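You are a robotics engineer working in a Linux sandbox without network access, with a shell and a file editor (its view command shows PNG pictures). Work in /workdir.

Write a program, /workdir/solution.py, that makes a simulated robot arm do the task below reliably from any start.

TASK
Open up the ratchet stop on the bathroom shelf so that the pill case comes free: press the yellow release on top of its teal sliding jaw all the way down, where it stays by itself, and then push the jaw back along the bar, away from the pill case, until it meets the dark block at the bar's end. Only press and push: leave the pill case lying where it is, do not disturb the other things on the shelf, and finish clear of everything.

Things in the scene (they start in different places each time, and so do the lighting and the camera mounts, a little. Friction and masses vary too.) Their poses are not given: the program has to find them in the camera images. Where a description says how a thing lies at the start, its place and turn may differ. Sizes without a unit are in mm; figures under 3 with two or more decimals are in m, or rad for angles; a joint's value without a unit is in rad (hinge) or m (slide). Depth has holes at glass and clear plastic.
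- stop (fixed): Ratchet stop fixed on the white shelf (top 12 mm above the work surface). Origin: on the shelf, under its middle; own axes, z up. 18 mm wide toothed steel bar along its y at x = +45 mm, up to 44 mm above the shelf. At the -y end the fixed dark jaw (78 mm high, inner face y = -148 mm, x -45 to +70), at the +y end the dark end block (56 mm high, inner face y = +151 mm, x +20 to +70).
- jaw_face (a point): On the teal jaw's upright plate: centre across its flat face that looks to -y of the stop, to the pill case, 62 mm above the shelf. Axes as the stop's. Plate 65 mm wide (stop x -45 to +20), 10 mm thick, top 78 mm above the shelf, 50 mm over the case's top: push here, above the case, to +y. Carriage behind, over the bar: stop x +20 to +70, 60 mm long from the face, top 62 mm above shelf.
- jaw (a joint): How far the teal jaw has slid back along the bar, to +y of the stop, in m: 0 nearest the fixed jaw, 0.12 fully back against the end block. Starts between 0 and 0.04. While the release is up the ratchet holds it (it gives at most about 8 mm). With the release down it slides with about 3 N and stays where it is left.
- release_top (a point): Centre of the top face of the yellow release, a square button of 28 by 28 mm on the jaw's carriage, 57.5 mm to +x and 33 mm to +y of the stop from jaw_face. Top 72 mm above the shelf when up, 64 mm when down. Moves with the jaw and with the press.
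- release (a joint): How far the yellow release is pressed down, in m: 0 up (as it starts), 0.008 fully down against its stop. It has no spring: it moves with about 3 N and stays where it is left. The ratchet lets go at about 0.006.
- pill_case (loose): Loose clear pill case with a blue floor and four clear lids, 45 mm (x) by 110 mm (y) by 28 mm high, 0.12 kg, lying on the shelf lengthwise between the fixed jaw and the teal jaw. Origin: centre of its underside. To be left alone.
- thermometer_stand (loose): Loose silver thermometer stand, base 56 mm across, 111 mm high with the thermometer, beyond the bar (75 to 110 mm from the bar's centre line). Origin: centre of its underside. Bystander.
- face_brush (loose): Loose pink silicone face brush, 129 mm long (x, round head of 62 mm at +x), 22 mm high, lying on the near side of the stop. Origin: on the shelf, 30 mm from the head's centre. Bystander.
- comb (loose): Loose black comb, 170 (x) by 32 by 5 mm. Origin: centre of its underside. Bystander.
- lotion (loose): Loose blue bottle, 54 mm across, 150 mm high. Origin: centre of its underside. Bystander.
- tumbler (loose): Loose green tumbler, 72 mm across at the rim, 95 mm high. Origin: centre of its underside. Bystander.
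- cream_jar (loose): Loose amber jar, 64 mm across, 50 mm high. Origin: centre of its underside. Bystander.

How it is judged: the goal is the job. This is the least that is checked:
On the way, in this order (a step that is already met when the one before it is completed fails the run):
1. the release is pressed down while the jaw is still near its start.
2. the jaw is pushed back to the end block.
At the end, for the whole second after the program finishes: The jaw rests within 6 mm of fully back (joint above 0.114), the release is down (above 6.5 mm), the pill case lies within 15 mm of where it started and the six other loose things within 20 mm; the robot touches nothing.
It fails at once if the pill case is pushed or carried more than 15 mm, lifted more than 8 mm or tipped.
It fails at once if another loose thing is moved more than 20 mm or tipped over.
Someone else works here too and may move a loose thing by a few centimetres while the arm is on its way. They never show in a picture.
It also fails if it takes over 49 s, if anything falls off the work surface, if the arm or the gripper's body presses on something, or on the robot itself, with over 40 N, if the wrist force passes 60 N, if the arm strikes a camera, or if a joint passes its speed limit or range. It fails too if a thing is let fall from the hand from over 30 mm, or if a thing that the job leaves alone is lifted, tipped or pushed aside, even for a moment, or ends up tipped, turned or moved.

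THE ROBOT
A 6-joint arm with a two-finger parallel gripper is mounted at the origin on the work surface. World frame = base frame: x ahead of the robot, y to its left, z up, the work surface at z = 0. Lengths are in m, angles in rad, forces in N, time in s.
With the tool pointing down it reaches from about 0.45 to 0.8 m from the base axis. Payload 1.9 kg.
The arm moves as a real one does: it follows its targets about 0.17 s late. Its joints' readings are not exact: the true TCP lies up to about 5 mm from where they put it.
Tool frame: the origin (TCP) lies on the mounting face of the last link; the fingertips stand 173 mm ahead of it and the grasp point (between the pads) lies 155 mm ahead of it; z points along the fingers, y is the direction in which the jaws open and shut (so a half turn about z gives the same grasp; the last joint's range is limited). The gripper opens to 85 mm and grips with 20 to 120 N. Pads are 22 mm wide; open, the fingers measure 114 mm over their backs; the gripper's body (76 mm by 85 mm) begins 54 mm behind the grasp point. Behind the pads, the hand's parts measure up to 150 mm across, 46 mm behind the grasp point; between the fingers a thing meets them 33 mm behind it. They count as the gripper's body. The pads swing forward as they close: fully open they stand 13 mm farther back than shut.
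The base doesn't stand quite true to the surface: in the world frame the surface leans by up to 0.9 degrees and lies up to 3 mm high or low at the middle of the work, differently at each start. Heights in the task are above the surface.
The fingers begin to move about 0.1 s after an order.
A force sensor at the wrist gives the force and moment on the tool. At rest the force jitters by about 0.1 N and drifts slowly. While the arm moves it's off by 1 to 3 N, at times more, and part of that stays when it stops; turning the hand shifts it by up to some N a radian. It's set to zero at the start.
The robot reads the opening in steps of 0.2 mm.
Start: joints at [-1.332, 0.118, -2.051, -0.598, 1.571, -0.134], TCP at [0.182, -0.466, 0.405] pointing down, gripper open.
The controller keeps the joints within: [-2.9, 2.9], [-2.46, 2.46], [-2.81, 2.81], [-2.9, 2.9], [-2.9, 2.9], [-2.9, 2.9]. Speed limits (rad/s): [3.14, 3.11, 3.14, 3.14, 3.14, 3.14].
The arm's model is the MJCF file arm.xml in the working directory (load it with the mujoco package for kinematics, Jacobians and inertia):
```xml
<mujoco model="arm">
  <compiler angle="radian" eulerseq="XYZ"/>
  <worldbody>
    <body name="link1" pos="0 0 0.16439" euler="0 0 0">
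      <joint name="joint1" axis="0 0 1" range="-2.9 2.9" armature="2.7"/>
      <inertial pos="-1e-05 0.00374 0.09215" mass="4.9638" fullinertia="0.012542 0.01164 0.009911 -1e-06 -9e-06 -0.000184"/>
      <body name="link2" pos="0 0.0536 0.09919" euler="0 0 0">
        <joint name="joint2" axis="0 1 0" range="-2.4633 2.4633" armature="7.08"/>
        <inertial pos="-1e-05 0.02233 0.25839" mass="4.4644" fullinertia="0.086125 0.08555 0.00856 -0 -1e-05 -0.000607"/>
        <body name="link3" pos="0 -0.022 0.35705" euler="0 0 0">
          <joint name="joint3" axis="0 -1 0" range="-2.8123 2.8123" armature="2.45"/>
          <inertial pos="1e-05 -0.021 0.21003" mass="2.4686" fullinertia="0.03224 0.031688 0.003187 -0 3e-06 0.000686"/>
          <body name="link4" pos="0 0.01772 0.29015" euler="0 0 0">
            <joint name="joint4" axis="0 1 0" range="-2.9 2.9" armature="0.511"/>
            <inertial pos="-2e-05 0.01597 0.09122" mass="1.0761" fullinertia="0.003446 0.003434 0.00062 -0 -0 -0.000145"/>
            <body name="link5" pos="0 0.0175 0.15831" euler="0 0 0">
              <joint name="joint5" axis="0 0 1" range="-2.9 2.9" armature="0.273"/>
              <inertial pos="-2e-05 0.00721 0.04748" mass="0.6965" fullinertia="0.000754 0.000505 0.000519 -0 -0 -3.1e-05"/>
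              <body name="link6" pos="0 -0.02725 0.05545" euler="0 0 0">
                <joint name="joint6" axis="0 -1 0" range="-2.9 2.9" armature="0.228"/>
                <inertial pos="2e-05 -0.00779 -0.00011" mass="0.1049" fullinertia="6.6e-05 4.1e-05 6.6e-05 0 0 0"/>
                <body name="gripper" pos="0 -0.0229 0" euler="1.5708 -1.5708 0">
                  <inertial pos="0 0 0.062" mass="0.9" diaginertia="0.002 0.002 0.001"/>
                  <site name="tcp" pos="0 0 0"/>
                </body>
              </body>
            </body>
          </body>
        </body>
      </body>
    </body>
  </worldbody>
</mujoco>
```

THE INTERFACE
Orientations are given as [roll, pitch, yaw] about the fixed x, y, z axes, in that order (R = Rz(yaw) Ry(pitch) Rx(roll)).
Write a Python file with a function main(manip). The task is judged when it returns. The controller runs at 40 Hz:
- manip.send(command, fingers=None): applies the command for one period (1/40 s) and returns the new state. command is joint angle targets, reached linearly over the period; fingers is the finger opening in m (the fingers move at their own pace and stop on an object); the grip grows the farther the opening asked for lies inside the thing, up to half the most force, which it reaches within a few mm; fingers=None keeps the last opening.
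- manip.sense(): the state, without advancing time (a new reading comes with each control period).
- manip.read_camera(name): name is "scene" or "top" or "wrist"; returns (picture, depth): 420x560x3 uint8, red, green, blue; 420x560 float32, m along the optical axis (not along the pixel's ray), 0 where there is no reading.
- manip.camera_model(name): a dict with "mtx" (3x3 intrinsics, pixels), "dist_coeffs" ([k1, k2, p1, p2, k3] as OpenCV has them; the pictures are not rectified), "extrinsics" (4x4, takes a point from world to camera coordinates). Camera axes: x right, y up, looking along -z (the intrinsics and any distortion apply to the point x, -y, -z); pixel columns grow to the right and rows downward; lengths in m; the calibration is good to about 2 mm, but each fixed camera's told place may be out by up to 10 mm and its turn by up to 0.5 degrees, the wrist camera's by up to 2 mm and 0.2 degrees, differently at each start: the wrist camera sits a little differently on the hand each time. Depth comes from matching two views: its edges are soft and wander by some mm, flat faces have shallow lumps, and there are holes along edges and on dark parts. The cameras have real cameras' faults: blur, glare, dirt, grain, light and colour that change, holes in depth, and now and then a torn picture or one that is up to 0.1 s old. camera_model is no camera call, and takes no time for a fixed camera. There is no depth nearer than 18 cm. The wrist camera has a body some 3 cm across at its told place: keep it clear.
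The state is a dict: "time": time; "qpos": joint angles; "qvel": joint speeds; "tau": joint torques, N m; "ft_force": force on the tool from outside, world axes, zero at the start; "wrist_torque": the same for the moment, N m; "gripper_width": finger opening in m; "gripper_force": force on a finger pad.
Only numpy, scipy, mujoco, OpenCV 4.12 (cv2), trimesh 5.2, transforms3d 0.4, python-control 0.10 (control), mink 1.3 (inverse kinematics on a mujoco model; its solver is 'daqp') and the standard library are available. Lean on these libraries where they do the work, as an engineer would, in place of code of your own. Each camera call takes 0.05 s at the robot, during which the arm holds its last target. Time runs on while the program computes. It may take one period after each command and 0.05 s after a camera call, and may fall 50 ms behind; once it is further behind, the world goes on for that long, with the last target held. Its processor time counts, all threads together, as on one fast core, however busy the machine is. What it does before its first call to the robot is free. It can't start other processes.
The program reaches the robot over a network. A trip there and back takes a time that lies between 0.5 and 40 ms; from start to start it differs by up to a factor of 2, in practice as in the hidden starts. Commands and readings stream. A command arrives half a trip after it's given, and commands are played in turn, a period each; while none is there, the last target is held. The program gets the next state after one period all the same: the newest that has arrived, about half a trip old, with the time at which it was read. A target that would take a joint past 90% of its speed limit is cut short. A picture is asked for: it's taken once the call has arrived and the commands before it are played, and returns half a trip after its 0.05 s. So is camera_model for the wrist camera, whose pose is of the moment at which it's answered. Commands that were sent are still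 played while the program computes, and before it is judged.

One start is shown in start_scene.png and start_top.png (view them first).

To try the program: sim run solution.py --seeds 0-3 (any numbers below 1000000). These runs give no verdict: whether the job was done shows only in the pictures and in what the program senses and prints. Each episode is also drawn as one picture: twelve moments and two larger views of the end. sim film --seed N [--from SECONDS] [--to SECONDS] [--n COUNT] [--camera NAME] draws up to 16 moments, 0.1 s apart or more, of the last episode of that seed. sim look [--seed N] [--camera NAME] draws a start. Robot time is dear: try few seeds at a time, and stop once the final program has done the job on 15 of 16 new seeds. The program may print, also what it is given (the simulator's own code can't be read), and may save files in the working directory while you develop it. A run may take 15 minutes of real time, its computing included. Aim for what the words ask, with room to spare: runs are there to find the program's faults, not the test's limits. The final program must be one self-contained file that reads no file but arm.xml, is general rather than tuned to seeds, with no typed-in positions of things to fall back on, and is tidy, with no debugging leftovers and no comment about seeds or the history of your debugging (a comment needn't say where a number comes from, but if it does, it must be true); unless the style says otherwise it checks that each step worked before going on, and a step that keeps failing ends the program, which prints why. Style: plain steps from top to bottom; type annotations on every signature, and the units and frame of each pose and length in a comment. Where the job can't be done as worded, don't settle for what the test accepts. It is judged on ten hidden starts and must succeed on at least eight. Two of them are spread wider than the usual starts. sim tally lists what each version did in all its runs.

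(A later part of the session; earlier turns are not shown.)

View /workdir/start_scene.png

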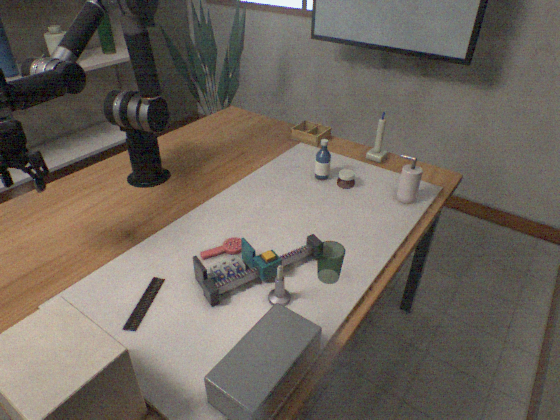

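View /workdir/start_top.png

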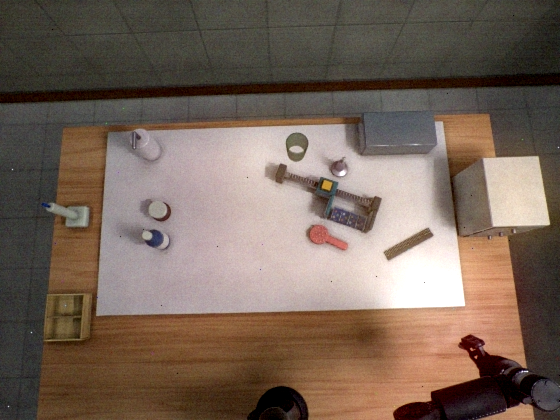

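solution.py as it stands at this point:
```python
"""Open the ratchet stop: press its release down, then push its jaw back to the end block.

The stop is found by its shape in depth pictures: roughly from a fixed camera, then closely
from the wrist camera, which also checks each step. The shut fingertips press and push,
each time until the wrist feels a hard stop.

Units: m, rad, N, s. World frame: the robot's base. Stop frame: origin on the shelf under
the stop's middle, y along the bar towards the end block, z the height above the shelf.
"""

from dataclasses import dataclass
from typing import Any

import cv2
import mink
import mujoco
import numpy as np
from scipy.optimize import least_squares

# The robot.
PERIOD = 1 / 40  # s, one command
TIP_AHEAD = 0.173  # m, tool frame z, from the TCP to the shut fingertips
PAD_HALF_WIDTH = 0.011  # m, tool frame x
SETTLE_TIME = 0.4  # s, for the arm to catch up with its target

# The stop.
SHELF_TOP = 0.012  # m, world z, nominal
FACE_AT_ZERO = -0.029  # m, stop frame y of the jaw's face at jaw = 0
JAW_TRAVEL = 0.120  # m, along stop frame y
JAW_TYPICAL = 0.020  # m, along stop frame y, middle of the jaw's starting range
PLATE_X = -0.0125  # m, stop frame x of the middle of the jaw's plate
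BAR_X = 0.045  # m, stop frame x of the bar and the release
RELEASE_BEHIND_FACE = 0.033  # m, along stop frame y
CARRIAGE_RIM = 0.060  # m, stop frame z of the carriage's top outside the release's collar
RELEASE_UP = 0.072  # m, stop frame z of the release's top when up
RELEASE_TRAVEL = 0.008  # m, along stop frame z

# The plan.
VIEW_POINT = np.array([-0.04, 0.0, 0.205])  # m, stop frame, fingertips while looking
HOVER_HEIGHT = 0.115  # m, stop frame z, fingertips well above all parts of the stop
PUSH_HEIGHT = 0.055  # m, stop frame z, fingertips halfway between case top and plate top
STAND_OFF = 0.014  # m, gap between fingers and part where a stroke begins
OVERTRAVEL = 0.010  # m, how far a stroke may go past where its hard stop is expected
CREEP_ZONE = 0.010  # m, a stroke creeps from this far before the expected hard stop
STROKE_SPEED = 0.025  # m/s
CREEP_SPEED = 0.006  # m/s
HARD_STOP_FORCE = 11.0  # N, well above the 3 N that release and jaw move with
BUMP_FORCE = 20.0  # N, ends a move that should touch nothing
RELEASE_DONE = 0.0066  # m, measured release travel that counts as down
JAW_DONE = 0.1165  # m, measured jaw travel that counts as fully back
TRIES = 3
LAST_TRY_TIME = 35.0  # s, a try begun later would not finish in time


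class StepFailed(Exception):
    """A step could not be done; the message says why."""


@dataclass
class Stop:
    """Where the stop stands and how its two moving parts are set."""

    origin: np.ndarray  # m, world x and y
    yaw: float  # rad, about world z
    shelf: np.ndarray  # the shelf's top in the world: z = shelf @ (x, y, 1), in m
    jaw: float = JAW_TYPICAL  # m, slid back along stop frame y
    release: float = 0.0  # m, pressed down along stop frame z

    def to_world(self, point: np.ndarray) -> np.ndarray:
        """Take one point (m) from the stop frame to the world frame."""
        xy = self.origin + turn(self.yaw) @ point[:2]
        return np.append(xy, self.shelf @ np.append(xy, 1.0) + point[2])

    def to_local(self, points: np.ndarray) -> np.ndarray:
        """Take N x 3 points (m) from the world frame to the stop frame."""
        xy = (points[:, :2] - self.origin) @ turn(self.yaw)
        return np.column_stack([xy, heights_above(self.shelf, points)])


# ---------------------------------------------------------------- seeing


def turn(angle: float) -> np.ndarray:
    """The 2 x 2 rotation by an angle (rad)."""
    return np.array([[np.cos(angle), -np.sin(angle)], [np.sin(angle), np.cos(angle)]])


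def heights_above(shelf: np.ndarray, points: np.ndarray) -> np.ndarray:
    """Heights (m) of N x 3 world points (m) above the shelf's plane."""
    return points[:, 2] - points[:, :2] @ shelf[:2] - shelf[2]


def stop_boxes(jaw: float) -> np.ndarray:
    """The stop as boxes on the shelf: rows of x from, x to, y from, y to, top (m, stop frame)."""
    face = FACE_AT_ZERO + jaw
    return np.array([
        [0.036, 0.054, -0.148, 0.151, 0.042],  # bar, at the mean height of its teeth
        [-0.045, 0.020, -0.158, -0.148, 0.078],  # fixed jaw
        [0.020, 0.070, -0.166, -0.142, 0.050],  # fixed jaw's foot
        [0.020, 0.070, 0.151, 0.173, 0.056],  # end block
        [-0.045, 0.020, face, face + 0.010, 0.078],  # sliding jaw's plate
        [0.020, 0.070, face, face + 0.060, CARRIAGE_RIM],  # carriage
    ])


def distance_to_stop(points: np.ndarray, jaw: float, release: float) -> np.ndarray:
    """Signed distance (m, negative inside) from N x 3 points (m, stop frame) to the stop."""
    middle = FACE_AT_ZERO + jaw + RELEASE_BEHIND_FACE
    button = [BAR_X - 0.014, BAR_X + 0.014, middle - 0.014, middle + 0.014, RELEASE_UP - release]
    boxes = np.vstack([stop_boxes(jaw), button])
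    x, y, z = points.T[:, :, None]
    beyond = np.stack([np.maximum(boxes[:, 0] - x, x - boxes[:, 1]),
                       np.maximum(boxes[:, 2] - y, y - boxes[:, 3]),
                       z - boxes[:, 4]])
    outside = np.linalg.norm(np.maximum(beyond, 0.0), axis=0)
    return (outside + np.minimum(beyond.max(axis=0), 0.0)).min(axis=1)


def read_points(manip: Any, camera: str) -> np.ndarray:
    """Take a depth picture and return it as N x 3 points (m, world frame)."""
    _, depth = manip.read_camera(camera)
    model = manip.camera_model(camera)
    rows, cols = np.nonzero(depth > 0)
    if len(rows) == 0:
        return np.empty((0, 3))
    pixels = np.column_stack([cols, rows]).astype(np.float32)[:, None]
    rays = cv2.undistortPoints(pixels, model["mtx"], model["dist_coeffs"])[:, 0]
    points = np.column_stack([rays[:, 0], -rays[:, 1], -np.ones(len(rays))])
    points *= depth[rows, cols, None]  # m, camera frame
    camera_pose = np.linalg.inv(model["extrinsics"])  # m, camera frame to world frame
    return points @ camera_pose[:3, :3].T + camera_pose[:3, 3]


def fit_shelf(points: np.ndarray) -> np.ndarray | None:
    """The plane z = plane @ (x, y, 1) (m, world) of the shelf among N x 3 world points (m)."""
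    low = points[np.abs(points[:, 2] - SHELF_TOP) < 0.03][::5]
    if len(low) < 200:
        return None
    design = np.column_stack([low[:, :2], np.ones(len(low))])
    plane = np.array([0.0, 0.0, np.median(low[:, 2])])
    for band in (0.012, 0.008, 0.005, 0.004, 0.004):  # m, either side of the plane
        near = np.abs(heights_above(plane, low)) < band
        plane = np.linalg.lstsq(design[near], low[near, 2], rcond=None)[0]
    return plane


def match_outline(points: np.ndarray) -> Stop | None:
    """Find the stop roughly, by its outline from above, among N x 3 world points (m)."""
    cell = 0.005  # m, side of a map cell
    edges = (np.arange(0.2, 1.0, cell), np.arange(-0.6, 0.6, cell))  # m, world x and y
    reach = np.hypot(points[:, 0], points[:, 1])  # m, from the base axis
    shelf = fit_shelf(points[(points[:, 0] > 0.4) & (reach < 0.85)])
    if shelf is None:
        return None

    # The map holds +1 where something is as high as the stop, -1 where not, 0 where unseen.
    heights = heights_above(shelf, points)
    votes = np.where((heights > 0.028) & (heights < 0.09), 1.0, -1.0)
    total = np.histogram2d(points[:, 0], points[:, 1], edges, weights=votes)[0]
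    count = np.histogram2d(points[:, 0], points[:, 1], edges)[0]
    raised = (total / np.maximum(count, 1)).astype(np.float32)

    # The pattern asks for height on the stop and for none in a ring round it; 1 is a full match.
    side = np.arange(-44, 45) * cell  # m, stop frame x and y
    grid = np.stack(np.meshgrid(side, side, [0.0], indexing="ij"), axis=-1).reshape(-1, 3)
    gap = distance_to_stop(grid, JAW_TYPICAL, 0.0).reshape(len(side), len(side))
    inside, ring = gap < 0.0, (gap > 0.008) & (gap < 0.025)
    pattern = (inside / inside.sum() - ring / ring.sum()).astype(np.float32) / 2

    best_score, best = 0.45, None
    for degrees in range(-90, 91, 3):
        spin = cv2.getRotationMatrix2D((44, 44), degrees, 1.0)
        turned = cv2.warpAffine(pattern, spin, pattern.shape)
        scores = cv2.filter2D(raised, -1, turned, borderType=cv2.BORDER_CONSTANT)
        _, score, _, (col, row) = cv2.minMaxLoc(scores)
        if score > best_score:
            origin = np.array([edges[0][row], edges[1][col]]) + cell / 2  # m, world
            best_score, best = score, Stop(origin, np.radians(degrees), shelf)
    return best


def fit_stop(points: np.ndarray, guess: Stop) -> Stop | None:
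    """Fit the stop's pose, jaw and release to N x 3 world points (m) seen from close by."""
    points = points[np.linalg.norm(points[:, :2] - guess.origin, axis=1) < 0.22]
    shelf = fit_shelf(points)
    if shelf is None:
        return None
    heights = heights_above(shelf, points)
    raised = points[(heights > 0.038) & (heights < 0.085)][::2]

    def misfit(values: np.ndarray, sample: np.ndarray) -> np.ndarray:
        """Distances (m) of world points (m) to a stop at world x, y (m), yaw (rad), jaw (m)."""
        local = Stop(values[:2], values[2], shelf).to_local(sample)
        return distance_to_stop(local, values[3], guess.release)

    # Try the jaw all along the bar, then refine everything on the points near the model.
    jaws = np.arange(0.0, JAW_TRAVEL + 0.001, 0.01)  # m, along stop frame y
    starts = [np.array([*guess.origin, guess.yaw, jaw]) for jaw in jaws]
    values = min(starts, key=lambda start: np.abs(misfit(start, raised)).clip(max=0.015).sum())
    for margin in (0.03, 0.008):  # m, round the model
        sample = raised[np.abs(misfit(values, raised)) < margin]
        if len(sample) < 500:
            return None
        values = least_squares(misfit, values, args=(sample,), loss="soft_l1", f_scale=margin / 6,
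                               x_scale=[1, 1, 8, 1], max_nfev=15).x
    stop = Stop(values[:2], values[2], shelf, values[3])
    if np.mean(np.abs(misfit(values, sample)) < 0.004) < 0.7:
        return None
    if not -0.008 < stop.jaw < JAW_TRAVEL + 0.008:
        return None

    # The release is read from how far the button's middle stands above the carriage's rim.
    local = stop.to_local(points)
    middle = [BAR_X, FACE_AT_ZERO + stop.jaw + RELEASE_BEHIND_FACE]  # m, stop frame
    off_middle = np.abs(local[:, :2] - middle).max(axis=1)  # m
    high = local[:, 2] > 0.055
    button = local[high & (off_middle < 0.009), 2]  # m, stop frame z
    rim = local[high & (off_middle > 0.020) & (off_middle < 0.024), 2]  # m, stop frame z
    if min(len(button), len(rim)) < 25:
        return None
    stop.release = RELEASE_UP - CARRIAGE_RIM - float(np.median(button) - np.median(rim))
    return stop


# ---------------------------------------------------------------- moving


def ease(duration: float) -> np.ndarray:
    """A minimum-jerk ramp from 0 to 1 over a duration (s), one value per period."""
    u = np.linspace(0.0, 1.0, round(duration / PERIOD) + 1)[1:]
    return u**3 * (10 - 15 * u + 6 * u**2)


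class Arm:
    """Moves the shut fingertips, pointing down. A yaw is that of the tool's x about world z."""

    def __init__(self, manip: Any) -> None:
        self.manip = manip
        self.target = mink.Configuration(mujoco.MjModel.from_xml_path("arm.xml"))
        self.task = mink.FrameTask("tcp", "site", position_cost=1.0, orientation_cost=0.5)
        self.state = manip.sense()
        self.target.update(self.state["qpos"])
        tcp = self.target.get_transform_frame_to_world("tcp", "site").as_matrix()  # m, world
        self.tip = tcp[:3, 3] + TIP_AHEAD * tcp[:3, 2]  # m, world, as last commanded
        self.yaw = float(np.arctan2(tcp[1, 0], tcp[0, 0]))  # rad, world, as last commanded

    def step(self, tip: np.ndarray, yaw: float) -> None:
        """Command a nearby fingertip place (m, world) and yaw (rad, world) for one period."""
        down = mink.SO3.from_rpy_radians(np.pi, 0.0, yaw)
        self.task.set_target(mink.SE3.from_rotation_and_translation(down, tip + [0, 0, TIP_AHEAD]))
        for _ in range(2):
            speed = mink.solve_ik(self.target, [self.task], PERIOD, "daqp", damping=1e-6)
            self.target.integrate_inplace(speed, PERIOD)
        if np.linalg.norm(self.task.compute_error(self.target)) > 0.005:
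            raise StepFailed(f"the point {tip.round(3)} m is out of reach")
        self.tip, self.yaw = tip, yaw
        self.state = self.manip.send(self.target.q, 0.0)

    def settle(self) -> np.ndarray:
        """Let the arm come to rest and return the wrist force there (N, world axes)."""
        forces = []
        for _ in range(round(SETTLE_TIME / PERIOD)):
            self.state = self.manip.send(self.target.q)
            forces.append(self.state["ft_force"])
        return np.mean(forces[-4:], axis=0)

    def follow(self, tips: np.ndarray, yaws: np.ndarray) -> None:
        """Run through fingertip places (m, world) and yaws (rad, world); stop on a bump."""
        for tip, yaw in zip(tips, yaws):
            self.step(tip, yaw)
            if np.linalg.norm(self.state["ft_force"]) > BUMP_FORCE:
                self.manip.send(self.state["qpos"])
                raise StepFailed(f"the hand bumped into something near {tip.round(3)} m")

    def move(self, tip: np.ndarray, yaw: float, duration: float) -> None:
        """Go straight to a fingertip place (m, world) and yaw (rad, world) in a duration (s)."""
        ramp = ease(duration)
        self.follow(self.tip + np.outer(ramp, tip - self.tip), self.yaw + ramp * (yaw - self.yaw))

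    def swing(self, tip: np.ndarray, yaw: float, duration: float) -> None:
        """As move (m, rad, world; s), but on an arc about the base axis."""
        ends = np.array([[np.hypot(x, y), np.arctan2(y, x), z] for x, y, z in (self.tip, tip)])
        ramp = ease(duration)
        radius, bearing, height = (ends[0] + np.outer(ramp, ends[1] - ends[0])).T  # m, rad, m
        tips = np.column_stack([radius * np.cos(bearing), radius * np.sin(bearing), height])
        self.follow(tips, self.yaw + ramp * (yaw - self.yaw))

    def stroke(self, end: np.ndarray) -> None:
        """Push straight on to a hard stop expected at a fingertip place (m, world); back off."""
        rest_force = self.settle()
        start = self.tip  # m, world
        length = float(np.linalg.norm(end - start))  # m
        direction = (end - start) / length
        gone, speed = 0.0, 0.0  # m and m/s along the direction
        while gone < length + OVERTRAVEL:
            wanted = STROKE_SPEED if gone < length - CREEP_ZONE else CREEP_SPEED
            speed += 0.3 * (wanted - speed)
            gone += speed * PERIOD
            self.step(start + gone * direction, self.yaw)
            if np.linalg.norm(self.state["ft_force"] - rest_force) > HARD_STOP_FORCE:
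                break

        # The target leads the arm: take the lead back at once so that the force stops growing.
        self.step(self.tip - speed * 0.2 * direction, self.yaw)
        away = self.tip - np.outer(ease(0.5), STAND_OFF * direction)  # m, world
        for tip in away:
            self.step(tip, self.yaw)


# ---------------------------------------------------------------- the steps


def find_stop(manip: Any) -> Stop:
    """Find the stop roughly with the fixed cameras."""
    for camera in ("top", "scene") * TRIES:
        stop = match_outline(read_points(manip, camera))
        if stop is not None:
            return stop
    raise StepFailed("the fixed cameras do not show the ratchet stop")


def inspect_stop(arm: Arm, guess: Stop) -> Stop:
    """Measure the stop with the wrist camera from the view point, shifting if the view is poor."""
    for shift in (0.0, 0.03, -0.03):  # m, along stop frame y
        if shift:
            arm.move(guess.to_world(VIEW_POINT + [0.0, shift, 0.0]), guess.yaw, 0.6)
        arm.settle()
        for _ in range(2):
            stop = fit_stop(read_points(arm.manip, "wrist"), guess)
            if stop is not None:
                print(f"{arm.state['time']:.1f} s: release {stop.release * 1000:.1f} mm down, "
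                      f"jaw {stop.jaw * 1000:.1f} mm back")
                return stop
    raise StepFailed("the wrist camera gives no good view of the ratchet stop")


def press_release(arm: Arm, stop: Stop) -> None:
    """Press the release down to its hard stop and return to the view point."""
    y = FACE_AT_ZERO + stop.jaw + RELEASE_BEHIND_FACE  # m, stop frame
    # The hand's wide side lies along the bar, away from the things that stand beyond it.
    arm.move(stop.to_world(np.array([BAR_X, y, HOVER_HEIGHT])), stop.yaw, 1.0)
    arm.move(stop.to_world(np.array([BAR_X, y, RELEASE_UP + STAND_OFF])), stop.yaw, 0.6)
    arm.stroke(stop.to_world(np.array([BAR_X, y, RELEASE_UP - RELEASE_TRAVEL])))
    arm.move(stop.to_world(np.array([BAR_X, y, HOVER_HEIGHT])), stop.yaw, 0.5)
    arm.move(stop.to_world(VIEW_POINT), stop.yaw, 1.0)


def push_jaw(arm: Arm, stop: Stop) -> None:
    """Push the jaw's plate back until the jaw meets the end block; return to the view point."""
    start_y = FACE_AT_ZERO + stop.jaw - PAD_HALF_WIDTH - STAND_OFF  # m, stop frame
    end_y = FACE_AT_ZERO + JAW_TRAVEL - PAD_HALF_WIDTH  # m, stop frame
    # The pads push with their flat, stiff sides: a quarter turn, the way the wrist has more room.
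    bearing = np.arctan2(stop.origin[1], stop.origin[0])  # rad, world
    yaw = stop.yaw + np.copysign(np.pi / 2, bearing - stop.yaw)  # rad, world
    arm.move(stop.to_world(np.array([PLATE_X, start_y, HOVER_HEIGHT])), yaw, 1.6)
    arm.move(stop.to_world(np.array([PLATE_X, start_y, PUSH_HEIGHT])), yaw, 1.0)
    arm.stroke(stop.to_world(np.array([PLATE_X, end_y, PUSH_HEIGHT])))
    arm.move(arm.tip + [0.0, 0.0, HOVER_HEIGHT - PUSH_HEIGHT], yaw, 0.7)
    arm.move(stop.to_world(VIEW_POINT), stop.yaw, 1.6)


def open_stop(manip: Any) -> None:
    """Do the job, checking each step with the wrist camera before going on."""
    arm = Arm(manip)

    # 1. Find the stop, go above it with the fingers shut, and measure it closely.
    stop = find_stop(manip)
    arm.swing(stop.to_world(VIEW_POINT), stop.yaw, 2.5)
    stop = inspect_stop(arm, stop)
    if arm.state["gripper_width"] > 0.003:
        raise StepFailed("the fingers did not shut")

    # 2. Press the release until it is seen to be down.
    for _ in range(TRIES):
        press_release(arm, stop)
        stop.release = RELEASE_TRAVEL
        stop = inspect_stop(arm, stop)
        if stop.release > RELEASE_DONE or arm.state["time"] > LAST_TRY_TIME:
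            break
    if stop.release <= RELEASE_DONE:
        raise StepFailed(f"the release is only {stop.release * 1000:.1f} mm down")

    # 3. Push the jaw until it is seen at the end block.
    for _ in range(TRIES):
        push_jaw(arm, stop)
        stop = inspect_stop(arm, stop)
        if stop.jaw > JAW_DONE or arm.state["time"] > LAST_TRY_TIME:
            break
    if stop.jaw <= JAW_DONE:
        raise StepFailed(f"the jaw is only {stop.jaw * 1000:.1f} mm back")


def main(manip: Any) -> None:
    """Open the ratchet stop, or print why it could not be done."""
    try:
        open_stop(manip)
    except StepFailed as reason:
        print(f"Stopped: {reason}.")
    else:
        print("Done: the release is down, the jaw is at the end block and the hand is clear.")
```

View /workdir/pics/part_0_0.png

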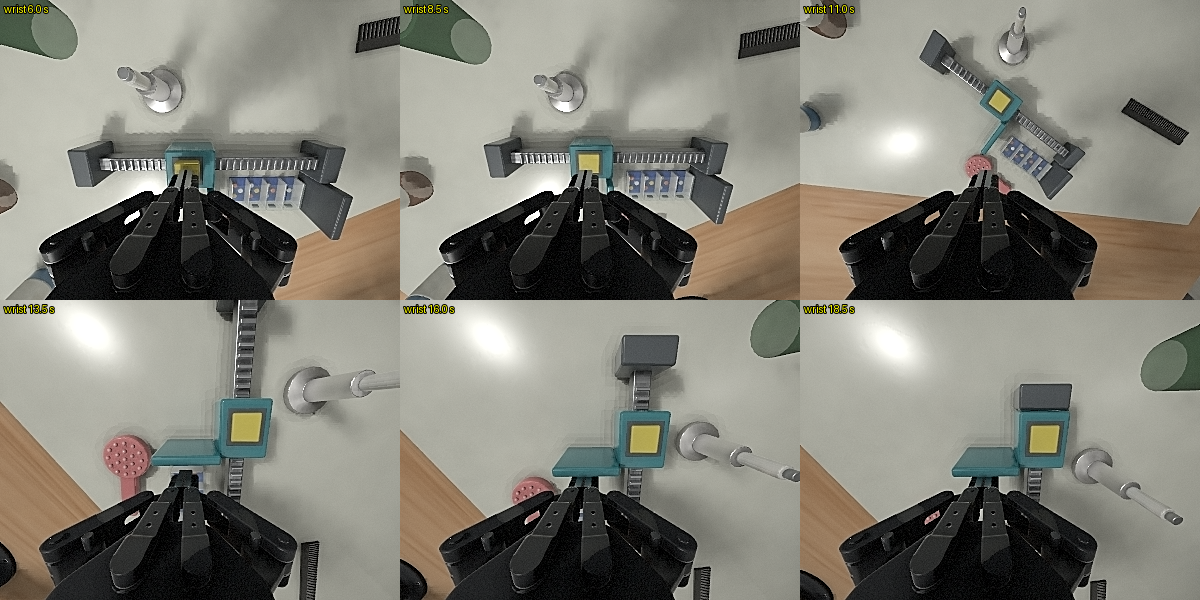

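```bash
cd /workdir; python - <<'E'
s=open('solution.py').read()
def rep(a,b):
    global s
    assert a in s,a
    s=s.replace(a,b)
rep("STAND_OFF = 0.014","STAND_OFF = 0.017")
rep("STROKE_SPEED = 0.025","STROKE_SPEED = 0.020")
rep("CREEP_SPEED = 0.006  # m/s","CREEP_SPEED = 0.005  # m/s")
rep("HARD_STOP_FORCE = 11.0  # N, well above the 3 N that release and jaw move with","HARD_STOP_FORCE = 10.0  # N along a stroke, well above the 3 N that release and jaw move with")
rep("BUMP_FORCE = 20.0  # N, ends a move that should touch nothing","BUMP_FORCE = 20.0  # N in any direction, ends any move")
rep("SETTLE_TIME =","ARM_LAG = 0.2  # s, by which the arm trails its target, network included\nSETTLE_TIME =")
rep("speed * 0.2 *","speed * ARM_LAG *")
rep("""            if np.linalg.norm(self.state["ft_force"] - rest_force) > HARD_STOP_FORCE:
""","""            force = self.state["ft_force"] - rest_force  # N, world axes
            if -force @ direction > HARD_STOP_FORCE or np.linalg.norm(force) > BUMP_FORCE:
""")
rep("LAST_TRY_TIME = 35.0  # s, a try begun later would not finish in time","LAST_PUSH_TIME = 35.0  # s, a push begun later might not finish in time")
rep("""        stop.release = RELEASE_TRAVEL
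        stop = inspect_stop(arm, stop)
        if stop.release > RELEASE_DONE or arm.state["time"] > LAST_TRY_TIME:
            break
    if stop.release <= RELEASE_DONE:
""","""        stop = inspect_stop(arm, replace(stop, release=RELEASE_TRAVEL))
        if stop.release > RELEASE_DONE:
            break
    else:
""")
rep("LAST_TRY_TIME","LAST_PUSH_TIME")
rep("import dataclass","import dataclass, replace")
rep("""mm back")


def main""","""mm back")
    if stop.release <= RELEASE_DONE:
        raise StepFailed("the jaw is back, but the release no longer looks fully down")


def main""")
open('solution.py','w').write(s)
E
cat > marg.py <<'E'
import pickle,glob,numpy as np
src=open('solution.py').read().replace("0.45, None","0.0, None").replace("    return best\n","    return best,best_score\n")
import types,sys; S=types.ModuleType('S'); sys.modules['S']=S; exec(src,S.__dict__)
class M:
    def __init__(s,c): s.c=c
    def read_camera(s,n): return s.c[1]
    def camera_model(s,n): return s.c[2]
cs=[pickle.load(open(f,'rb'))[1] for f in sorted(glob.glob('data/r_*'))]
L=[c[0] for c in cs]+[('scene',*pickle.load(open(f,'rb'))['scene']) for f in glob.glob('data/p0*')]
for c in L:
    P=S.read_points(M(c),c[0]); b,sc=S.match_outline(P); l=b.to_local(P); P2=P.copy(); k=(np.abs(l[:,0]-.01)<.075)&(np.abs(l[:,1])<.19); P2[k,2]=.012
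    print(c[0],b.origin,round(sc,2),round(S.match_outline(P2)[1],2))
E
python marg.py; sim run solution.py --seeds 100-103
```

```text
top [0.5325 0.0275] 0.8 0.35
top [ 0.5925 -0.0475] 0.78 0.35
top [ 0.5025 -0.0125] 0.88 0.33
top [ 0.5275 -0.0275] 0.85 0.33
scene [ 0.4925 -0.0075] 0.41 0.35
scene [ 0.5275 -0.0325] 0.51 0.34
seed 100: ran (25.29 s, 0.3 s of it while the program computed)
  peaks (forces smoothed over 0.04 s; joint_speed as a share of its limit): {'wrist_N': 21.1, 'joint_speed': 0.6}
  printed:
    3.1 s: release -0.2 mm down, jaw 25.7 mm back
    10.5 s: release 7.8 mm down, jaw 26.1 mm back
    23.8 s: release 7.9 mm down, jaw 119.2 mm back
    Done: the release is down, the jaw is at the end block and the hand is clear.
seed 101: ran (25.58 s, 0.33 s of it while the program computed)
  peaks (forces smoothed over 0.04 s; joint_speed as a share of its limit): {'wrist_N': 18.2, 'joint_speed': 0.62}
  printed:
    3.1 s: release -0.1 mm down, jaw 15.5 mm back
    10.6 s: release 7.9 mm down, jaw 16.2 mm back
    24.1 s: release 8.0 mm down, jaw 119.2 mm back
    Done: the release is down, the jaw is at the end block and the hand is clear.
seed 102: ran (24.04 s, 0.41 s of it while the program computed)
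  peaks (forces smoothed over 0.04 s; joint_speed as a share of its limit): {'wrist_N': 19.04, 'joint_speed': 0.62}
  printed:
    3.1 s: release -0.4 mm down, jaw 36.4 mm back
    10.0 s: release 7.8 mm down, jaw 36.1 mm back
    22.5 s: release 7.8 mm down, jaw 119.4 mm back
    Done: the release is down, the jaw is at the end block and the hand is clear.
seed 103: ran (25.48 s, 0.31 s of it while the program computed)
  peaks (forces smoothed over 0.04 s; joint_speed as a share of its limit): {'wrist_N': 18.85, 'joint_speed': 0.62}
  printed:
    3.1 s: release -0.2 mm down, jaw 24.7 mm back
    10.7 s: release 7.8 mm down, jaw 24.7 mm back
    24.0 s: release 7.7 mm down, jaw 118.5 mm back
    Done: the release is down, the jaw is at the end block and the hand is clear.
seed 100 drawn, picture: /workdir/pics/film_10_100.png
seed 101 drawn, picture: /workdir/pics/film_10_101.png
seed 102 drawn, picture: /workdir/pics/film_10_102.png
seed 103 drawn, picture: /workdir/pics/film_10_103.png
4 run
```

```bash
cd /workdir; sim run solution.py --seeds 104-109 | grep -v drawn; sim run solution.py --seeds 110-115 | grep -v drawn; python - <<'E'
import cv2,glob,numpy as np
for part in range(2):
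    rows=[]
    for s in range(100+8*part,108+8*part):
        im=cv2.imread(glob.glob(f'pics/film_*_{s}.png')[0])
        a=cv2.resize(im[40:225,40:280],None,fx=1.6,fy=1.6); b=cv2.resize(im[490:675,940:1180],None,fx=1.6,fy=1.6); w=im[675:971,110:490]
        r=np.hstack([a,b,w]); cv2.putText(r,str(s),(5,290),0,.8,(0,255,255),2); rows.append(r)
    cv2.imwrite(f'm{part}.png',np.hstack([np.vstack(rows[:4]),np.vstack(rows[4:])]))
E
```

View /workdir/m0.png

View /workdir/m1.png

```text
seed 104: ran (24.71 s, 0.29 s of it while the program computed)
  peaks (forces smoothed over 0.04 s; joint_speed as a share of its limit): {'wrist_N': 21.15, 'joint_speed': 0.6}
  printed:
    3.1 s: release -0.2 mm down, jaw 27.3 mm back
    10.1 s: release 7.8 mm down, jaw 27.6 mm back
    23.2 s: release 7.9 mm down, jaw 120.2 mm back
    Done: the release is down, the jaw is at the end block and the hand is clear.
seed 105: ran (26.52 s, 0.28 s of it while the program computed)
  peaks (forces smoothed over 0.04 s; joint_speed as a share of its limit): {'wrist_N': 19.19, 'joint_speed': 0.61}
  printed:
    3.1 s: release -0.4 mm down, jaw 9.0 mm back
    10.6 s: release 7.7 mm down, jaw 9.6 mm back
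    25.0 s: release 7.8 mm down, jaw 118.9 mm back
    Done: the release is down, the jaw is at the end block and the hand is clear.
seed 106: ran (25.68 s, 0.36 s of it while the program computed)
  peaks (forces smoothed over 0.04 s; joint_speed as a share of its limit): {'wrist_N': 16.62, 'joint_speed': 0.61}
  printed:
    3.1 s: release -0.1 mm down, jaw 18.6 mm back
    10.6 s: release 7.7 mm down, jaw 19.0 mm back
    24.2 s: release 8.1 mm down, jaw 119.7 mm back
    Done: the release is down, the jaw is at the end block and the hand is clear.
seed 107: ran (24.59 s, 0.32 s of it while the program computed)
  peaks (forces smoothed over 0.04 s; joint_speed as a share of its limit): {'wrist_N': 17.95, 'joint_speed': 0.59}
  printed:
    3.1 s: release -0.4 mm down, jaw 35.2 mm back
    10.3 s: release 7.8 mm down, jaw 35.9 mm back
    23.1 s: release 7.9 mm down, jaw 119.0 mm back
    Done: the release is down, the jaw is at the end block and the hand is clear.
seed 108: ran (24.98 s, 0.31 s of it while the program computed)
  peaks (forces smoothed over 0.04 s; joint_speed as a share of its limit): {'wrist_N': 19.66, 'joint_speed': 0.62}
  printed:
    3.1 s: release -0.2 mm down, jaw 24.8 mm back
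    10.4 s: release 7.9 mm down, jaw 24.8 mm back
    23.5 s: release 7.9 mm down, jaw 118.7 mm back
    Done: the release is down, the jaw is at the end block and the hand is clear.
seed 109: ran (25.91 s, 0.31 s of it while the program computed)
  peaks (forces smoothed over 0.04 s; joint_speed as a share of its limit): {'wrist_N': 18.48, 'joint_speed': 0.62}
  printed:
    3.1 s: release -0.2 mm down, jaw 15.6 mm back
    10.3 s: release 7.8 mm down, jaw 16.1 mm back
    24.4 s: release 8.1 mm down, jaw 119.7 mm back
    Done: the release is down, the jaw is at the end block and the hand is clear.
6 run
seed 110: ran (24.87 s, 0.43 s of it while the program computed)
  peaks (forces smoothed over 0.04 s; joint_speed as a share of its limit): {'wrist_N': 18.86, 'joint_speed': 0.62}
  printed:
    3.1 s: release -0.4 mm down, jaw 33.3 mm back
    10.5 s: release 8.0 mm down, jaw 33.3 mm back
    23.3 s: release 8.0 mm down, jaw 120.0 mm back
    Done: the release is down, the jaw is at the end block and the hand is clear.
seed 111: ran (25.96 s, 0.39 s of it while the program computed)
  peaks (forces smoothed over 0.04 s; joint_speed as a share of its limit): {'wrist_N': 16.83, 'joint_speed': 0.62}
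  printed:
    3.1 s: release -0.3 mm down, jaw 8.0 mm back
    10.5 s: release 7.7 mm down, jaw 7.9 mm back
    24.5 s: release 7.7 mm down, jaw 119.4 mm back
    Done: the release is down, the jaw is at the end block and the hand is clear.
seed 112: ran (26.95 s, 0.36 s of it while the program computed)
  peaks (forces smoothed over 0.04 s; joint_speed as a share of its limit): {'wrist_N': 16.65, 'joint_speed': 0.61}
  printed:
    3.1 s: release -0.2 mm down, jaw -0.1 mm back
    10.8 s: release 7.8 mm down, jaw 0.1 mm back
    25.4 s: release 8.1 mm down, jaw 118.6 mm back
    Done: the release is down, the jaw is at the end block and the hand is clear.
seed 113: ran (25.15 s, 0.4 s of it while the program computed)
  peaks (forces smoothed over 0.04 s; joint_speed as a share of its limit): {'wrist_N': 19.28, 'joint_speed': 0.59}
  printed:
    3.1 s: release -0.0 mm down, jaw 25.6 mm back
    10.3 s: release 7.9 mm down, jaw 25.2 mm back
    23.7 s: release 8.0 mm down, jaw 119.7 mm back
    Done: the release is down, the jaw is at the end block and the hand is clear.
seed 114: ran (25.07 s, 0.23 s of it while the program computed)
  peaks (forces smoothed over 0.04 s; joint_speed as a share of its limit): {'wrist_N': 17.9, 'joint_speed': 0.6}
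  printed:
    3.1 s: release -0.2 mm down, jaw 18.7 mm back
    10.1 s: release 7.9 mm down, jaw 18.7 mm back
    23.7 s: release 7.9 mm down, jaw 119.5 mm back
    Done: the release is down, the jaw is at the end block and the hand is clear.
seed 115: ran (26.01 s, 0.28 s of it while the program computed)
  peaks (forces smoothed over 0.04 s; joint_speed as a share of its limit): {'wrist_N': 19.11, 'joint_speed': 0.62}
  printed:
    3.1 s: release -0.2 mm down, jaw 0.5 mm back
    10.1 s: release 7.7 mm down, jaw 0.7 mm back
    24.6 s: release 8.0 mm down, jaw 119.3 mm back
    Done: the release is down, the jaw is at the end block and the hand is clear.
6 run
```

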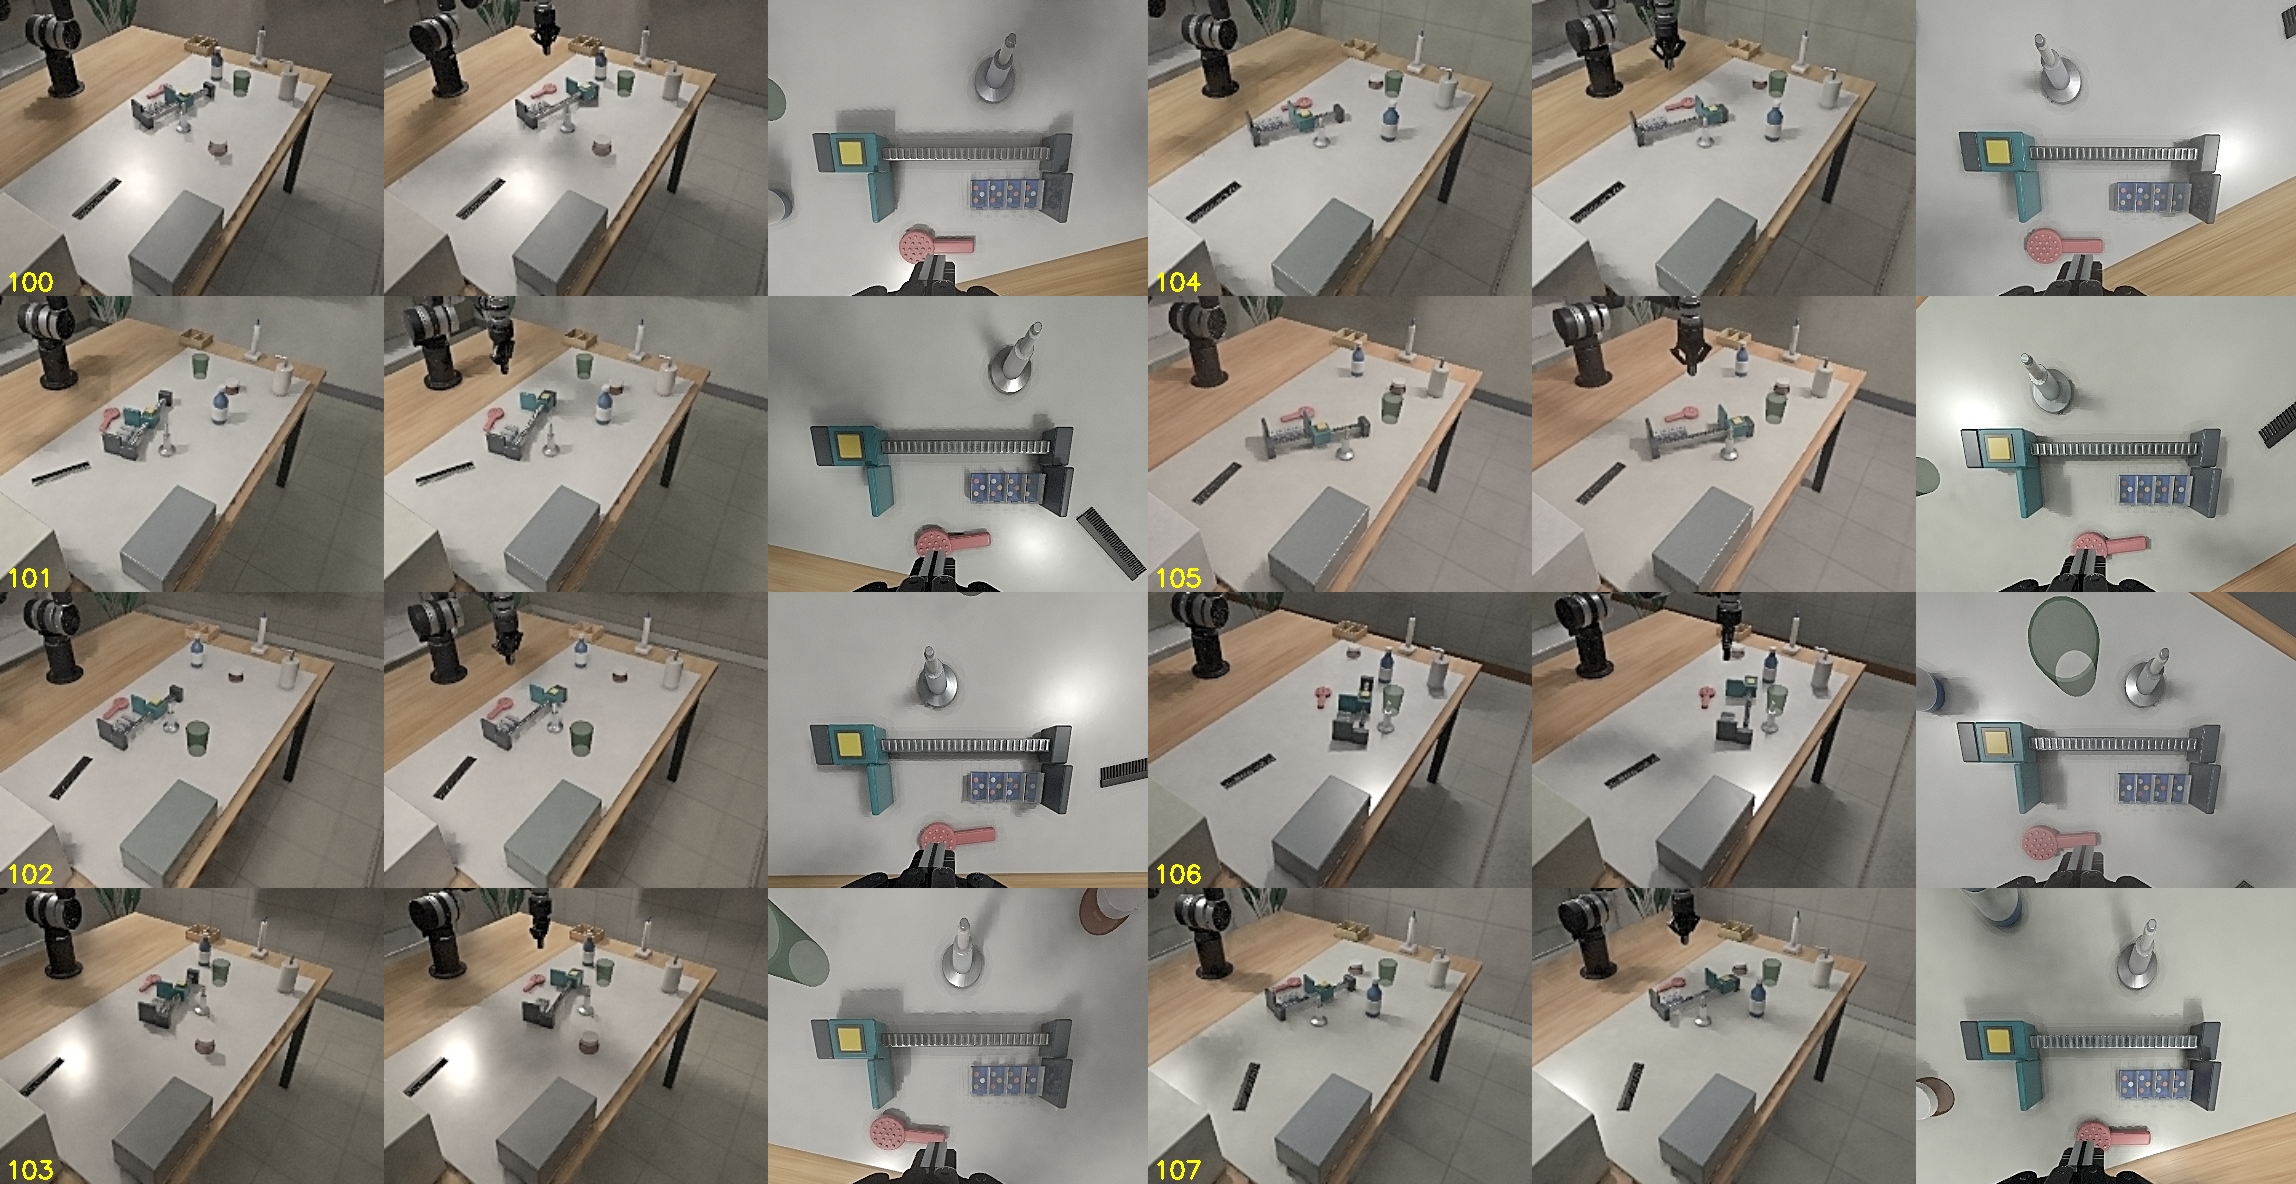

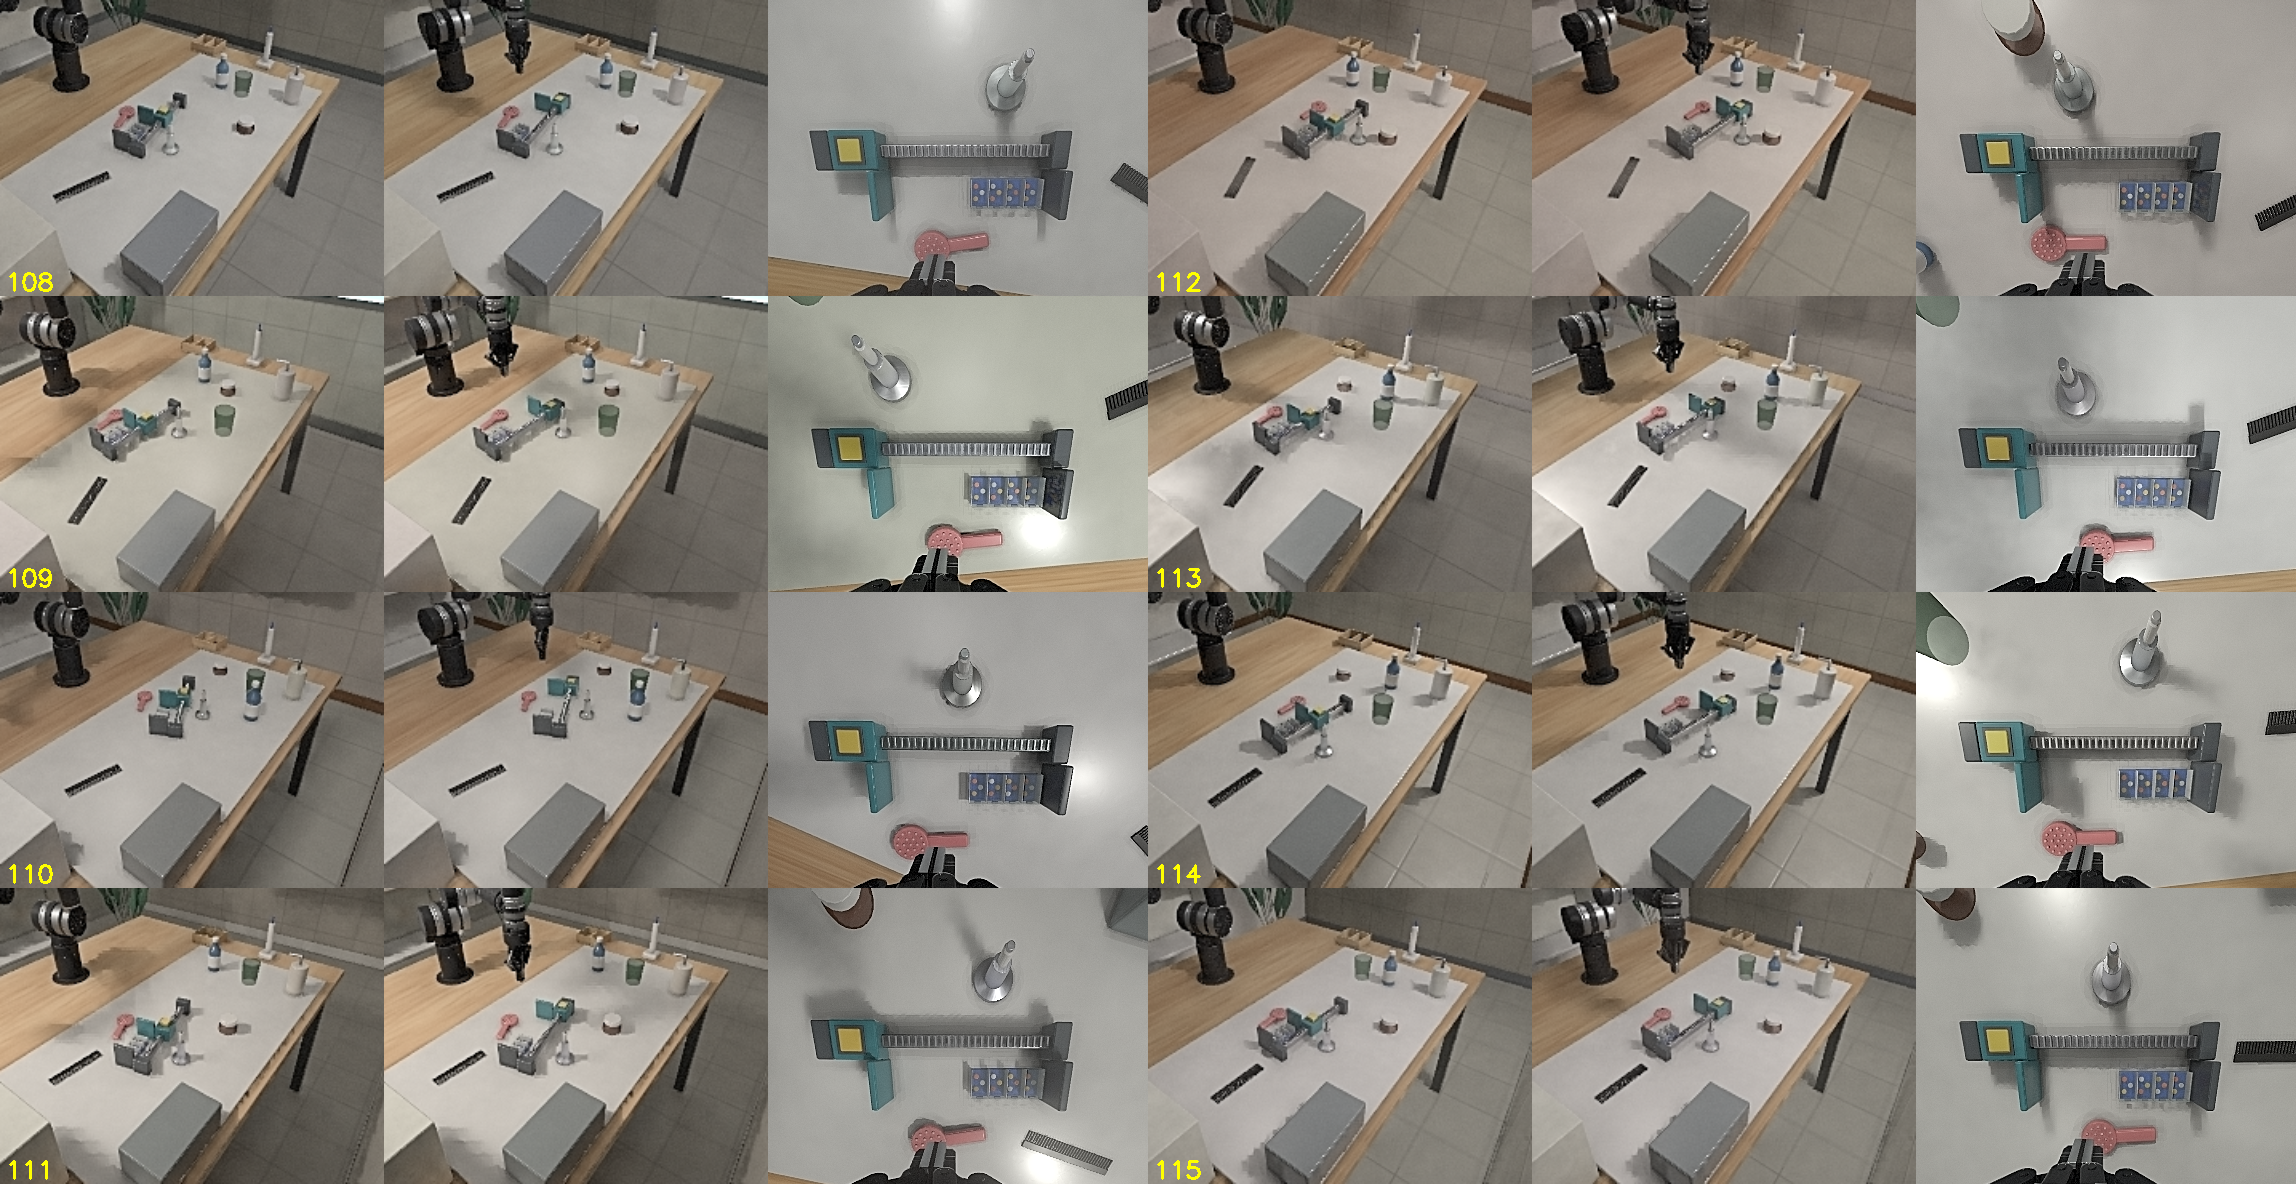

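```bash
cd /workdir; cat > kin.py <<'E'
from solution import *
import itertools
class F:
    def __init__(s): s.q=np.array([-1.332,0.118,-2.051,-0.598,1.571,-0.134]); s.v=0; s.m=np.zeros(6)
    def sense(s): return dict(qpos=s.q,ft_force=np.zeros(3),time=0)
    def send(s,c,f=None): s.v=max(s.v,np.abs(c-s.q).max()*40/3.14); s.q=np.array(c); s.m=np.maximum(s.m,np.abs(s.q)); return s.sense()
V=0;Mx=np.zeros(6)
for x,y,yaw in itertools.product((.44,.70),(-.25,.25),(-60,0,60)):
    f=F();a=Arm(f);s=Stop(np.array([x,y]),np.radians(yaw),np.array([0,0,.012]))
    try: a.swing(s.to_world(VIEW_POINT),s.yaw,2.5);press_release(a,s);push_jaw(a,s)
    except StepFailed as e: print(x,y,yaw,e)
    V=max(V,f.v);Mx=np.maximum(Mx,f.m)
print(V,Mx.round(2))
E
python kin.py; rm -rf kin.py marg.py prof.py off.py fit.py view.py plot.py util.py core.py rec.py dev.py probe*.py m*.png data __pycache__; sim tally; ls
```

```text
0.646281694052709 [1.33 1.24 2.55 1.47 1.57 1.77]
version 1, probe0.py: 2 runs, on seeds 0-1; peak wrist force 0 N, highest fall 0 mm, largest shift of a thing to be left alone 0 mm
version 2, probe1.py: 2 runs, on seeds 2-3; peak wrist force 1 N, highest fall 0 mm, largest shift of a thing to be left alone 0 mm
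version 3, dev.py: 2 runs, on seeds 0-1; peak wrist force 20 N, highest fall 0 mm, largest shift of a thing to be left alone 0 mm
version 4, solution.py as it stands: 16 runs, on seeds 100-115; peak wrist force 21 N, highest fall 0 mm, largest shift of a thing to be left alone 0 mm
arm.xml
pics
solution.py
start_scene.png
start_top.png
```

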